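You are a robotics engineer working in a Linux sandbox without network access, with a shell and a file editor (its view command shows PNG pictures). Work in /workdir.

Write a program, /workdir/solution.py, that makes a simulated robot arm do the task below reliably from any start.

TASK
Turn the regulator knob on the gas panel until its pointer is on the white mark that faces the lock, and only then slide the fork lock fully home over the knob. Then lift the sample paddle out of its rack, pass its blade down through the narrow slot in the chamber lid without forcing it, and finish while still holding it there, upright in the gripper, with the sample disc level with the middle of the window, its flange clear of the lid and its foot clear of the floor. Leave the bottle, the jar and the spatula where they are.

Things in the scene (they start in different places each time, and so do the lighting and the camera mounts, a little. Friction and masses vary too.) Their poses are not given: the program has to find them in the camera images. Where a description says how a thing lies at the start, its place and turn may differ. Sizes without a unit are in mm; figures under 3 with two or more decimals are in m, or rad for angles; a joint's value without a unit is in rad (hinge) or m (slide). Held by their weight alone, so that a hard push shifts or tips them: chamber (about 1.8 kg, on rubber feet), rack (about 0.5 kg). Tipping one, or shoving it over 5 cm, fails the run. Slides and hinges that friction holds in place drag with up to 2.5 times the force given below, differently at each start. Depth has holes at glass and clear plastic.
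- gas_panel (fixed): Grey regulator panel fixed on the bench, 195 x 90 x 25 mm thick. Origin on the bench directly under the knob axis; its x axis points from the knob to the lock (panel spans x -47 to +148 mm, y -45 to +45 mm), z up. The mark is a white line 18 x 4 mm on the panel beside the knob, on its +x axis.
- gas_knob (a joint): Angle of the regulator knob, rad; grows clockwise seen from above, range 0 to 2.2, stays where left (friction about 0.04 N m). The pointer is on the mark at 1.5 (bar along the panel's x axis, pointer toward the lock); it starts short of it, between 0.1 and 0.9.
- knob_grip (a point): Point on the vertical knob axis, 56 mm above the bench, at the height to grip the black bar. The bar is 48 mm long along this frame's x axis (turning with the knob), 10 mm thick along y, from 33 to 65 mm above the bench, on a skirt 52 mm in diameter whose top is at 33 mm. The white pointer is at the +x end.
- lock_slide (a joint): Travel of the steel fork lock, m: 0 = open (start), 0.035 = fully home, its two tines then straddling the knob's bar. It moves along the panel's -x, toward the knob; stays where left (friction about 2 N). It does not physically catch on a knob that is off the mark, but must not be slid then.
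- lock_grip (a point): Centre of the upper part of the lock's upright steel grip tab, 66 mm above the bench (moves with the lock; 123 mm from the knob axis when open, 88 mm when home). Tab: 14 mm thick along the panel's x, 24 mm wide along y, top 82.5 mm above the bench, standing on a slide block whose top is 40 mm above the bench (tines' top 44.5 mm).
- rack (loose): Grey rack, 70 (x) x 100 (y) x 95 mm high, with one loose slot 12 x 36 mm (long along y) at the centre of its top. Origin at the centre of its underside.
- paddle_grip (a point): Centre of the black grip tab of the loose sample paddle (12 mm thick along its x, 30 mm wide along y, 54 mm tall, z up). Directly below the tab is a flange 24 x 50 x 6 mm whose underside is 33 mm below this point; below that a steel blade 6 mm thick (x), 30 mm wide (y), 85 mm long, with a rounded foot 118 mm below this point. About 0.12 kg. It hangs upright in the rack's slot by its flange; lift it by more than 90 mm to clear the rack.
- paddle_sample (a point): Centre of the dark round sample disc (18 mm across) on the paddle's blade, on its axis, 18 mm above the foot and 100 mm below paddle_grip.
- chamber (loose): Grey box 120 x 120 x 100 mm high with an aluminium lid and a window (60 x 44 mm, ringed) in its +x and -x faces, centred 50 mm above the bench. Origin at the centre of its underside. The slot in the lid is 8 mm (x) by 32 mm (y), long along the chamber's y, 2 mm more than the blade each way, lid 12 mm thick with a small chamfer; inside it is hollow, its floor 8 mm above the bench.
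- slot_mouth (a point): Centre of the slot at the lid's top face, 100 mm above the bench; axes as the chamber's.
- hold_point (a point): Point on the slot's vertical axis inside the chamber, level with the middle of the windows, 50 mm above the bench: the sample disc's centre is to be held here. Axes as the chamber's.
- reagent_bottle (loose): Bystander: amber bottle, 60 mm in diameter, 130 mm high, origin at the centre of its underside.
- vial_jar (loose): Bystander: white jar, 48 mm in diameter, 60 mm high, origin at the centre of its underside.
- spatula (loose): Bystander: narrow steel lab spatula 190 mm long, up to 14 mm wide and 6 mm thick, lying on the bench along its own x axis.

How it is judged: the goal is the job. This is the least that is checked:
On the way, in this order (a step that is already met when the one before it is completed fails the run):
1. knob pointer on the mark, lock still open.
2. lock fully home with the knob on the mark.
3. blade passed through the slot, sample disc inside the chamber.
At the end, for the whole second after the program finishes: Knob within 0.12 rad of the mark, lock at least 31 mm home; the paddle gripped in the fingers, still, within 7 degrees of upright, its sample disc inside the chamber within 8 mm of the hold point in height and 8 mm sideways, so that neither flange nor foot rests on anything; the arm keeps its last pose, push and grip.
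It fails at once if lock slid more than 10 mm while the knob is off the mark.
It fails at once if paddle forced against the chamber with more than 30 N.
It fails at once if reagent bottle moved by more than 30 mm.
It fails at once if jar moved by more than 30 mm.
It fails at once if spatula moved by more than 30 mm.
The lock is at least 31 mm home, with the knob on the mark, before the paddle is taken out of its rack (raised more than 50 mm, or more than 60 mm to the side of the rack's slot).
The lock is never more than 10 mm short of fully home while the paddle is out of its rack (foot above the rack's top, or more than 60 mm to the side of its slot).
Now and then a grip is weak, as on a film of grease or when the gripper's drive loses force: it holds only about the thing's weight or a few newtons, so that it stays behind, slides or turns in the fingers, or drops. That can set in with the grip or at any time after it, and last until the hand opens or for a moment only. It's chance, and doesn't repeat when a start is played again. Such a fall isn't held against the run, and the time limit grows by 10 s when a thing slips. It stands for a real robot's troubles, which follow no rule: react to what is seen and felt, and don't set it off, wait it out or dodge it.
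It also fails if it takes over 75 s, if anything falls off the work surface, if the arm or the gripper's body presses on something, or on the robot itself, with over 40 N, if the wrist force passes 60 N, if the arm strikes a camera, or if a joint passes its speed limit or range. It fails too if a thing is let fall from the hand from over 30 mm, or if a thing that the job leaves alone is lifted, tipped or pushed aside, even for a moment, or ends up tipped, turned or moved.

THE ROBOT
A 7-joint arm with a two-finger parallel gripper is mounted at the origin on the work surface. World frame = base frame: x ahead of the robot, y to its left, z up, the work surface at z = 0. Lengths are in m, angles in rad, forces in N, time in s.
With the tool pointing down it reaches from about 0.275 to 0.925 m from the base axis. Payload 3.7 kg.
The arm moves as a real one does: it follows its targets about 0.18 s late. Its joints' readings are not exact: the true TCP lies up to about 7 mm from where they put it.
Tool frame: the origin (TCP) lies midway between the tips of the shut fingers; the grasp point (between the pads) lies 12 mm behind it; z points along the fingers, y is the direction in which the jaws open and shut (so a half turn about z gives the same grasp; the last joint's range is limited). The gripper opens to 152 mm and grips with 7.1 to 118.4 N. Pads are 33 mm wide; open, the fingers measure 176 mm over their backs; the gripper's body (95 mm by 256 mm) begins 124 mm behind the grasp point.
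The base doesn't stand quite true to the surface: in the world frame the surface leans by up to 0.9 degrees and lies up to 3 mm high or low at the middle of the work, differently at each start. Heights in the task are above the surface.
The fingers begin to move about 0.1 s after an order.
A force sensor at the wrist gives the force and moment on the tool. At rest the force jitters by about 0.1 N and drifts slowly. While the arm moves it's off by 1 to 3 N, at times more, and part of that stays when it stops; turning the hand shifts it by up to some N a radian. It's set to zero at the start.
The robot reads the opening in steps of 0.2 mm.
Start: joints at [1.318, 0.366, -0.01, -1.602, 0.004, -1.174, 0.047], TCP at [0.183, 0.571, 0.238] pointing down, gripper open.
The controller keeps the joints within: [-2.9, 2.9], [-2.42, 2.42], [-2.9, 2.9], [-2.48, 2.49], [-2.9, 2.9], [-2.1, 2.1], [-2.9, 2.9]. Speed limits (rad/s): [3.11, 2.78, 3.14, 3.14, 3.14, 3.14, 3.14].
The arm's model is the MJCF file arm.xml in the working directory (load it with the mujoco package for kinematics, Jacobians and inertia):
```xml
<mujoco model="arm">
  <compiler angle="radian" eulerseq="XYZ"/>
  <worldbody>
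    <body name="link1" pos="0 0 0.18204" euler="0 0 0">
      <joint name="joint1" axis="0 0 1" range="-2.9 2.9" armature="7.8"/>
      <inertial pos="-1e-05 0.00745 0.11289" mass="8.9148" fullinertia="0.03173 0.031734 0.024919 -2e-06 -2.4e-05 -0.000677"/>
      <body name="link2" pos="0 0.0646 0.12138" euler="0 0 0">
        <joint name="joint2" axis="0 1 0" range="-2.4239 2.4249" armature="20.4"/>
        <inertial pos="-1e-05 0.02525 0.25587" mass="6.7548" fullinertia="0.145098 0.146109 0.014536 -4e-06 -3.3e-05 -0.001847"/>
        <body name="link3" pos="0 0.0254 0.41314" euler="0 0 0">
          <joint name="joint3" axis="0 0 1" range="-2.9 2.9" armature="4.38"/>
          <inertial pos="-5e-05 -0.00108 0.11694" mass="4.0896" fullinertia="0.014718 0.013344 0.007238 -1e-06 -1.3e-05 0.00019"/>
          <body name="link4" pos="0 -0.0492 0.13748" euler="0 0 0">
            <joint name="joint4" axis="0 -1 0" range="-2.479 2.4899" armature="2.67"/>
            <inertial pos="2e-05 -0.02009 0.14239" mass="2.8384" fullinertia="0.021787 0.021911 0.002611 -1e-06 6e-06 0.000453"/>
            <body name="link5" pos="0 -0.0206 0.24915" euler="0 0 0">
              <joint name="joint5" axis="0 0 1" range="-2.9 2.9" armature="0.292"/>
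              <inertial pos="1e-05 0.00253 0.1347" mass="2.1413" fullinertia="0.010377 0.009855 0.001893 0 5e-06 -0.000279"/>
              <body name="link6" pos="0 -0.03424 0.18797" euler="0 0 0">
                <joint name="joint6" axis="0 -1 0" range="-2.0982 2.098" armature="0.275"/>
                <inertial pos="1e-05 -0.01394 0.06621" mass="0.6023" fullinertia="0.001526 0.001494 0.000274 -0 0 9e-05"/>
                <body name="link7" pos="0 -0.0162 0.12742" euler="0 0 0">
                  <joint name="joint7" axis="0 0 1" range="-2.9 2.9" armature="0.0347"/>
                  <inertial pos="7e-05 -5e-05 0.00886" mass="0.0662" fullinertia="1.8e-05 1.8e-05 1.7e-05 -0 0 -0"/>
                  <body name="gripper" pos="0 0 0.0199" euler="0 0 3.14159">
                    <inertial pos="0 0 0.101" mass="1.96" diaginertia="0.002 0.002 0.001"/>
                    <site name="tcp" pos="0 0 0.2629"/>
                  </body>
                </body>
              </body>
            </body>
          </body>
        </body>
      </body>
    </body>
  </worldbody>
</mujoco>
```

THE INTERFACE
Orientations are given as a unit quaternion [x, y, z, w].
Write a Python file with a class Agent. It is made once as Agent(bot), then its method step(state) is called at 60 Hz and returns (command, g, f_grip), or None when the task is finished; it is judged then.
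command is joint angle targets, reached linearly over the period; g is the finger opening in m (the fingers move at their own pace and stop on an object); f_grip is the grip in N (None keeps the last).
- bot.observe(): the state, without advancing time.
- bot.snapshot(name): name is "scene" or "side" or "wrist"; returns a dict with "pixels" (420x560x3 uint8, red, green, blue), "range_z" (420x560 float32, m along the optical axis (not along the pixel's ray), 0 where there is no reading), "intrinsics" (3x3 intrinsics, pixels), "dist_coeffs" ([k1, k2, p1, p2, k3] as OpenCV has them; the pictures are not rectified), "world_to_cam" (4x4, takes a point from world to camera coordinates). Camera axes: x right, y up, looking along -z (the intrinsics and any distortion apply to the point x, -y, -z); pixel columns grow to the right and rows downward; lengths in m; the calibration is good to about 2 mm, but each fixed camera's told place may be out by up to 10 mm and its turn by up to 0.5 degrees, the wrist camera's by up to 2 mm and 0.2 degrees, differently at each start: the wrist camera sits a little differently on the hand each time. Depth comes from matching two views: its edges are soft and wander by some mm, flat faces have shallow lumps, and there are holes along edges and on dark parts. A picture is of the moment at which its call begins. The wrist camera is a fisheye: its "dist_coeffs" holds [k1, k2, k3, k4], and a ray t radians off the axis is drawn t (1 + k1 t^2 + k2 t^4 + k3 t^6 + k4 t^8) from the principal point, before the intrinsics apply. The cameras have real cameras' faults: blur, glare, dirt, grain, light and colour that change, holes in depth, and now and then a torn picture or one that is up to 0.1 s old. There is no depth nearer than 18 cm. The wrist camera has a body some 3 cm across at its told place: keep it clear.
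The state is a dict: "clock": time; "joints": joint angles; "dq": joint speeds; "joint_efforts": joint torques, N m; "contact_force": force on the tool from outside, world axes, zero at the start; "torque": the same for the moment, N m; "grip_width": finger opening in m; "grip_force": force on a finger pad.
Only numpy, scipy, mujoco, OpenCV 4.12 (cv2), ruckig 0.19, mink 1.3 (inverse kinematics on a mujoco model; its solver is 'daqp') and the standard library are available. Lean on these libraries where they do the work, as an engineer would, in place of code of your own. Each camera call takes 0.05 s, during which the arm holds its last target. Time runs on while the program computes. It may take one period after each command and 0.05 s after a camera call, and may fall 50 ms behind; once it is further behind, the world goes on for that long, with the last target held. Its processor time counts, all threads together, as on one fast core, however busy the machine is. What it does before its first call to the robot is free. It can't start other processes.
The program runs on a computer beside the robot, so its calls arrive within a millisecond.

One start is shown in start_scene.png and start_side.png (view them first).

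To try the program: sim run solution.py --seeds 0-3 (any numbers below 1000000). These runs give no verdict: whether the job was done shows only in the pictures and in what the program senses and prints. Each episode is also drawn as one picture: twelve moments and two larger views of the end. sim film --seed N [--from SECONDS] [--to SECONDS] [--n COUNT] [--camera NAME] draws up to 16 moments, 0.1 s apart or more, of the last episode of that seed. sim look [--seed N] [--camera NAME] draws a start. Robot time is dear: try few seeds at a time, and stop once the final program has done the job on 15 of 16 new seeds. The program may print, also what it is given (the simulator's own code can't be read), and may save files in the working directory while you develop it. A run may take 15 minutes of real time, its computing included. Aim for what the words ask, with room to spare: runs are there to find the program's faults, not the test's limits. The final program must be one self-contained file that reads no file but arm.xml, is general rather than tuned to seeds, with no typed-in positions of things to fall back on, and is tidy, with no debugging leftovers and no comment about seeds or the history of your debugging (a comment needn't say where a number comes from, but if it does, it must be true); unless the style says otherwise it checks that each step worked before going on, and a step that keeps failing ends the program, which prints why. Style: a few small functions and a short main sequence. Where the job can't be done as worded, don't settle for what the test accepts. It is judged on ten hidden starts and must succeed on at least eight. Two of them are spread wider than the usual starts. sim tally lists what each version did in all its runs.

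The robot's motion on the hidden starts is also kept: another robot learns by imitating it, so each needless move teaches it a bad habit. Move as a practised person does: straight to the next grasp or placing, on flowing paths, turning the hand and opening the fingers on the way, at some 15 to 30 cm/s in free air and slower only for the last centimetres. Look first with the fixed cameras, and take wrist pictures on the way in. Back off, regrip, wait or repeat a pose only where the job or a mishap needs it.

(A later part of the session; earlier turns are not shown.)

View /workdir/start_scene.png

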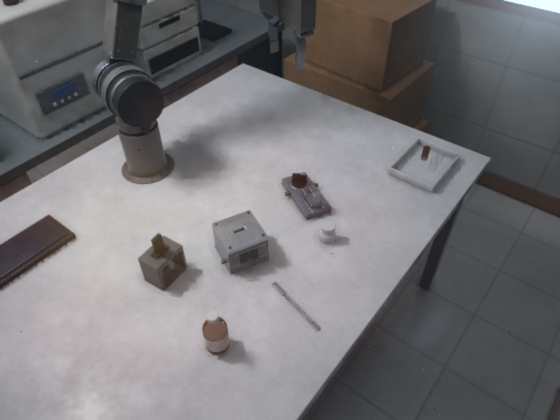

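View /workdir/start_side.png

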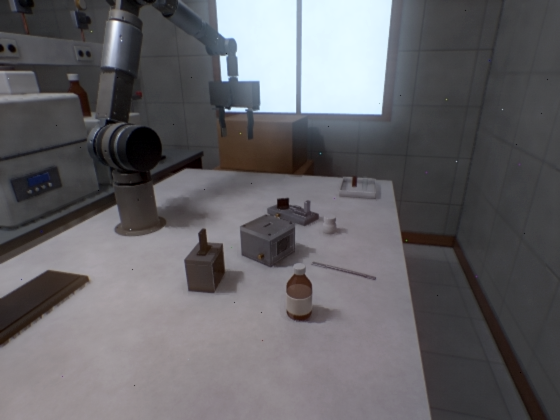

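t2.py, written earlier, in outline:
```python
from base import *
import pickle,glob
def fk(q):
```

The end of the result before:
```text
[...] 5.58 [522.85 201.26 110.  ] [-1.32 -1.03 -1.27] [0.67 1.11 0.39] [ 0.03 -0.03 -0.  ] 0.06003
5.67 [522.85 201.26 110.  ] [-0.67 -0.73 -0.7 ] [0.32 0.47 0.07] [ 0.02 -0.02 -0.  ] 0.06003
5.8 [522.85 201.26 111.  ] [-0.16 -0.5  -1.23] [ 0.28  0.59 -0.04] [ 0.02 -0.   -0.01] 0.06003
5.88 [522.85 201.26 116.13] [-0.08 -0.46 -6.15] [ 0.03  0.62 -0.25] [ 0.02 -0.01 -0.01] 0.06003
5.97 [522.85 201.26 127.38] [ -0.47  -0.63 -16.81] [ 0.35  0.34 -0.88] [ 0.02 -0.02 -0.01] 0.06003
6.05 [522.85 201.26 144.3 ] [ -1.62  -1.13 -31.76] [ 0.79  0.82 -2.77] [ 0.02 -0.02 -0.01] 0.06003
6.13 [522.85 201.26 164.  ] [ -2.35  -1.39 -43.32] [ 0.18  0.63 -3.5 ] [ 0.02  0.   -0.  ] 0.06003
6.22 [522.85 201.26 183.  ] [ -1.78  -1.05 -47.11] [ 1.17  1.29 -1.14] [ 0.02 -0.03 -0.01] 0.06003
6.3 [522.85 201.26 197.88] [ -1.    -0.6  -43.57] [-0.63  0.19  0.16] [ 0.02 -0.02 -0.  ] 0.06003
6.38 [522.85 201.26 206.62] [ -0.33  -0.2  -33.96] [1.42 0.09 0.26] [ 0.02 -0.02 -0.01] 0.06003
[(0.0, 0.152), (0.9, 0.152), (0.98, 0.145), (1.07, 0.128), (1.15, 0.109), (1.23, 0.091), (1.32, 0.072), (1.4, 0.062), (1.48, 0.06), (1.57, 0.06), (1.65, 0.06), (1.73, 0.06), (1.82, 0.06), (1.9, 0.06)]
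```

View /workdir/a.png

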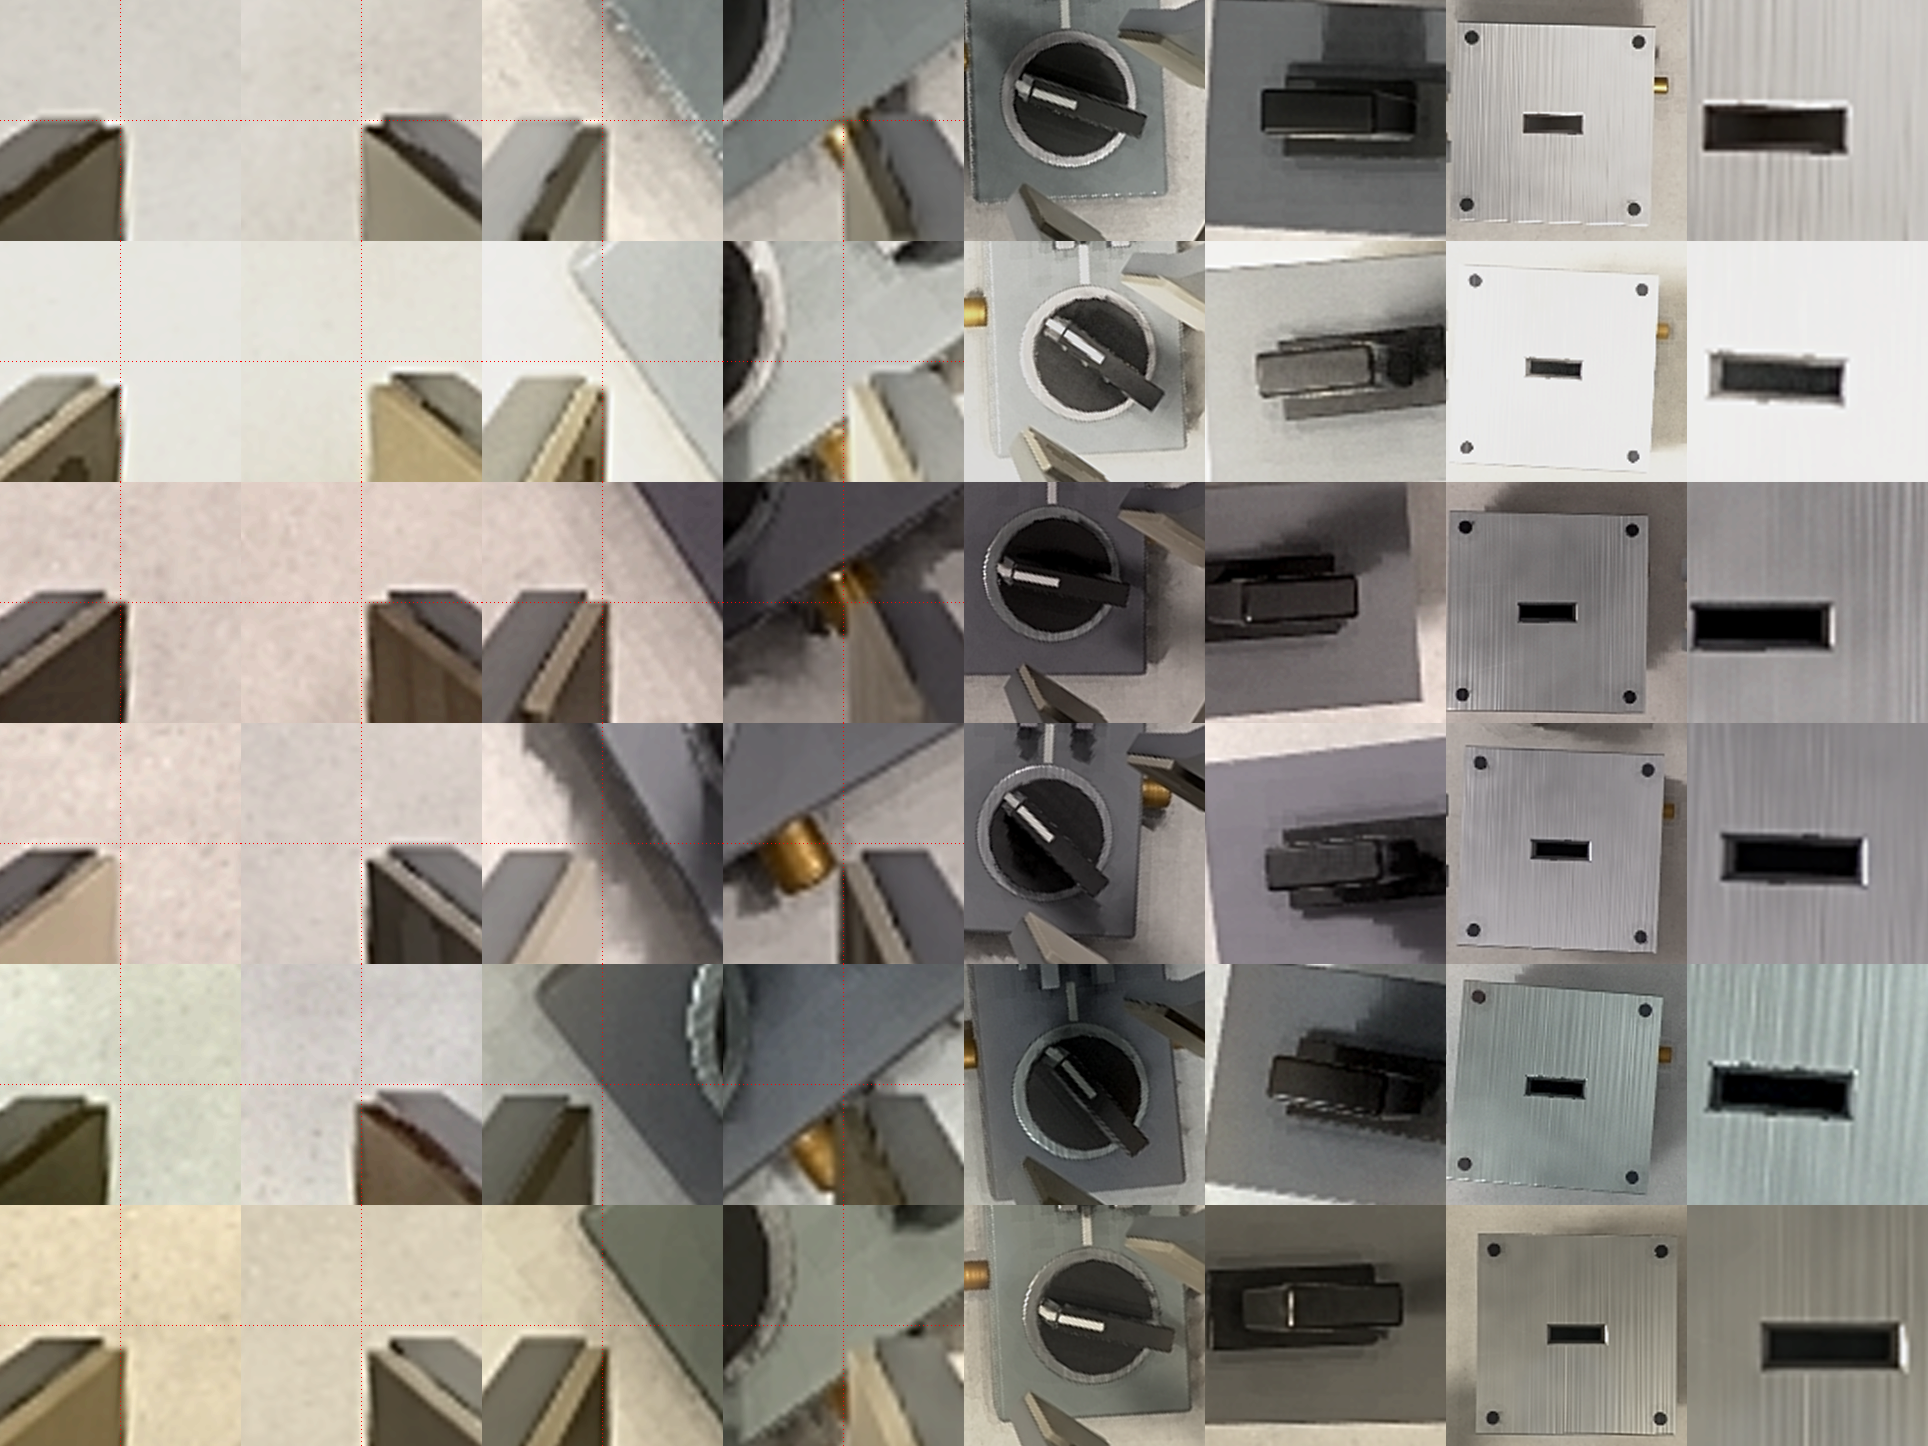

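```bash
cd /workdir; cat > t3.py <<'E'
from t2 import *
from scipy.optimize import least_squares
from scipy.signal import lfilter
np.set_printoptions(precision=3,suppress=True,linewidth=200)
for d in D:
    t=np.array([l[0]['clock'] for l in d['log']]);q=np.array([l[0]['joints'] for l in d['log']]);c=np.array([l[2] for l in d['log']])
    tt=np.arange(0,t[-1],.002); ts=np.c_[t+1e-6,t+DT-1e-4].ravel(); R=[]
    for j in range(7):
        cs=np.c_[np.r_[c[0,j],c[:-1,j]],c[:,j]].ravel()-c[0,j]
        def f(p):
            u=np.interp(tt-p[0],ts,cs)
            for tau in p[1:]:
                a=np.exp(-.002/tau);u=lfilter([1-a],[1,-a],u)
            return np.interp(t,tt,u)+c[0,j]-q[:,j]
        r=least_squares(f,[.05,.1,.04],bounds=(.001,.5)); R.append([*r.x,r.x.sum(),r.fun.std()*1e3,np.ptp(c[:,j])])
    print(np.array(R).T)
E
python t3.py
```

```text
[[0.099 0.115 0.05  0.057 0.001 0.072 0.041]
 [0.081 0.095 0.1   0.089 0.5   0.11  0.105]
 [0.001 0.001 0.04  0.044 0.5   0.001 0.035]
 [0.181 0.211 0.19  0.19  1.001 0.183 0.181]
 [0.931 3.875 0.04  3.54  0.711 2.711 1.438]
 [1.712 0.261 0.    0.564 0.003 0.45  1.816]]
[[0.089 0.114 0.05  0.083 0.44  0.074 0.04 ]
 [0.085 0.093 0.1   0.111 0.5   0.112 0.103]
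 [0.009 0.001 0.04  0.001 0.5   0.001 0.037]
 [0.182 0.208 0.19  0.195 1.44  0.187 0.18 ]
 [0.704 3.407 0.041 4.605 0.573 4.315 0.837]
 [1.45  0.311 0.    0.438 0.004 0.403 2.225]]
[[0.068 0.11  0.05  0.089 0.5   0.074 0.054]
 [0.082 0.081 0.1   0.106 0.5   0.114 0.109]
 [0.035 0.001 0.04  0.001 0.5   0.001 0.018]
 [0.185 0.193 0.19  0.196 1.5   0.189 0.181]
 [1.703 3.322 0.039 4.472 0.844 4.035 0.587]
 [1.6   0.259 0.    0.548 0.003 0.441 1.775]]
[[0.096 0.114 0.39  0.091 0.5   0.075 0.034]
 [0.086 0.087 0.434 0.108 0.5   0.117 0.099]
 [0.002 0.001 0.42  0.001 0.5   0.001 0.047]
 [0.184 0.202 1.243 0.2   1.5   0.193 0.18 ]
 [1.529 2.505 0.038 3.902 0.683 3.632 1.163]
 [1.76  0.247 0.    0.45  0.003 0.404 2.487]]
[[0.098 0.118 0.144 0.095 0.5   0.075 0.041]
 [0.083 0.086 0.134 0.115 0.5   0.115 0.104]
 [0.001 0.001 0.113 0.001 0.5   0.001 0.035]
 [0.181 0.205 0.391 0.211 1.5   0.192 0.18 ]
 [0.903 3.142 0.038 3.609 0.541 3.597 1.027]
 [1.56  0.242 0.    0.249 0.003 0.328 2.16 ]]
[[0.099 0.109 0.124 0.093 0.5   0.075 0.044]
 [0.082 0.096 0.161 0.123 0.5   0.117 0.106]
 [0.001 0.001 0.115 0.001 0.5   0.001 0.031]
 [0.181 0.206 0.401 0.217 1.5   0.192 0.181]
 [0.835 3.219 0.039 4.322 0.589 4.008 1.156]
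 [1.709 0.206 0.    0.233 0.003 0.322 2.389]]
```

```bash
cd /workdir; cat > plot.py <<'E'
import numpy as np,cv2
COL=[(0,0,220),(0,150,0),(220,0,0),(0,150,200),(180,0,180),(150,150,0),(0,0,0)]
def plot(t,panels,fn='b.png',W=1700,H=230):
    out=[]
    for name,Y in panels:
        Y=np.array(Y).reshape(len(t),-1); im=np.full((H,W,3),255,np.uint8); lo,hi=Y.min(),Y.max()+1e-9
        X=lambda t_:(t_-t[0])/(t[-1]-t[0])*(W-1); V=lambda y:H-8-(y-lo)/(hi-lo)*(H-30)
        for s in range(int(t[0])+1,int(t[-1])+1): cv2.line(im,(int(X(s)),0),(int(X(s)),H),(220,)*3); cv2.putText(im,str(s),(int(X(s)),H-2),0,.4,(0,0,0))
        cv2.line(im,(0,int(V(0))),(W,int(V(0))),(170,)*3)
        for j in range(Y.shape[1]): cv2.polylines(im,[np.c_[X(t),V(Y[:,j])].astype(np.int32)],False,COL[j])
        cv2.putText(im,f'{name} [{lo:.2f},{hi:.2f}]',(5,15),0,.5,(0,0,0)); im[-1]=0; out.append(im)
    cv2.imwrite(fn,np.vstack(out))
E
cat > t4.py <<'E'
from t2 import *
from plot import *
from scipy.signal import lfilter
d=D[1]
t=np.array([l[0]['clock'] for l in d['log']]);q=np.array([l[0]['joints'] for l in d['log']]);c=np.array([l[2] for l in d['log']])
tt=np.arange(0,t[-1],.002); ts=np.c_[t+1e-6,t+DT-1e-4].ravel(); R=[]
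for j in range(7):
    u=np.interp(tt-.04,ts,np.c_[np.r_[c[0,j],c[:-1,j]],c[:,j]].ravel()-c[0,j])
    for tau in(.1,.04):
        a=np.exp(-.002/tau);u=lfilter([1-a],[1,-a],u)
    R.append(np.interp(t,tt,u)+c[0,j])
R=np.array(R).T
plot(t,[('err',(q-R)*1e3),('dq',np.clip([l[0]['dq'] for l in d['log']],-.4,.4)),('xyz',[(fk(a)-fk(b))[:3,3]*1e3 for a,b in zip(q,R)]),('F',[l[0]['contact_force'] for l in d['log']])],H=280)
E
python t4.py
```

View /workdir/b.png

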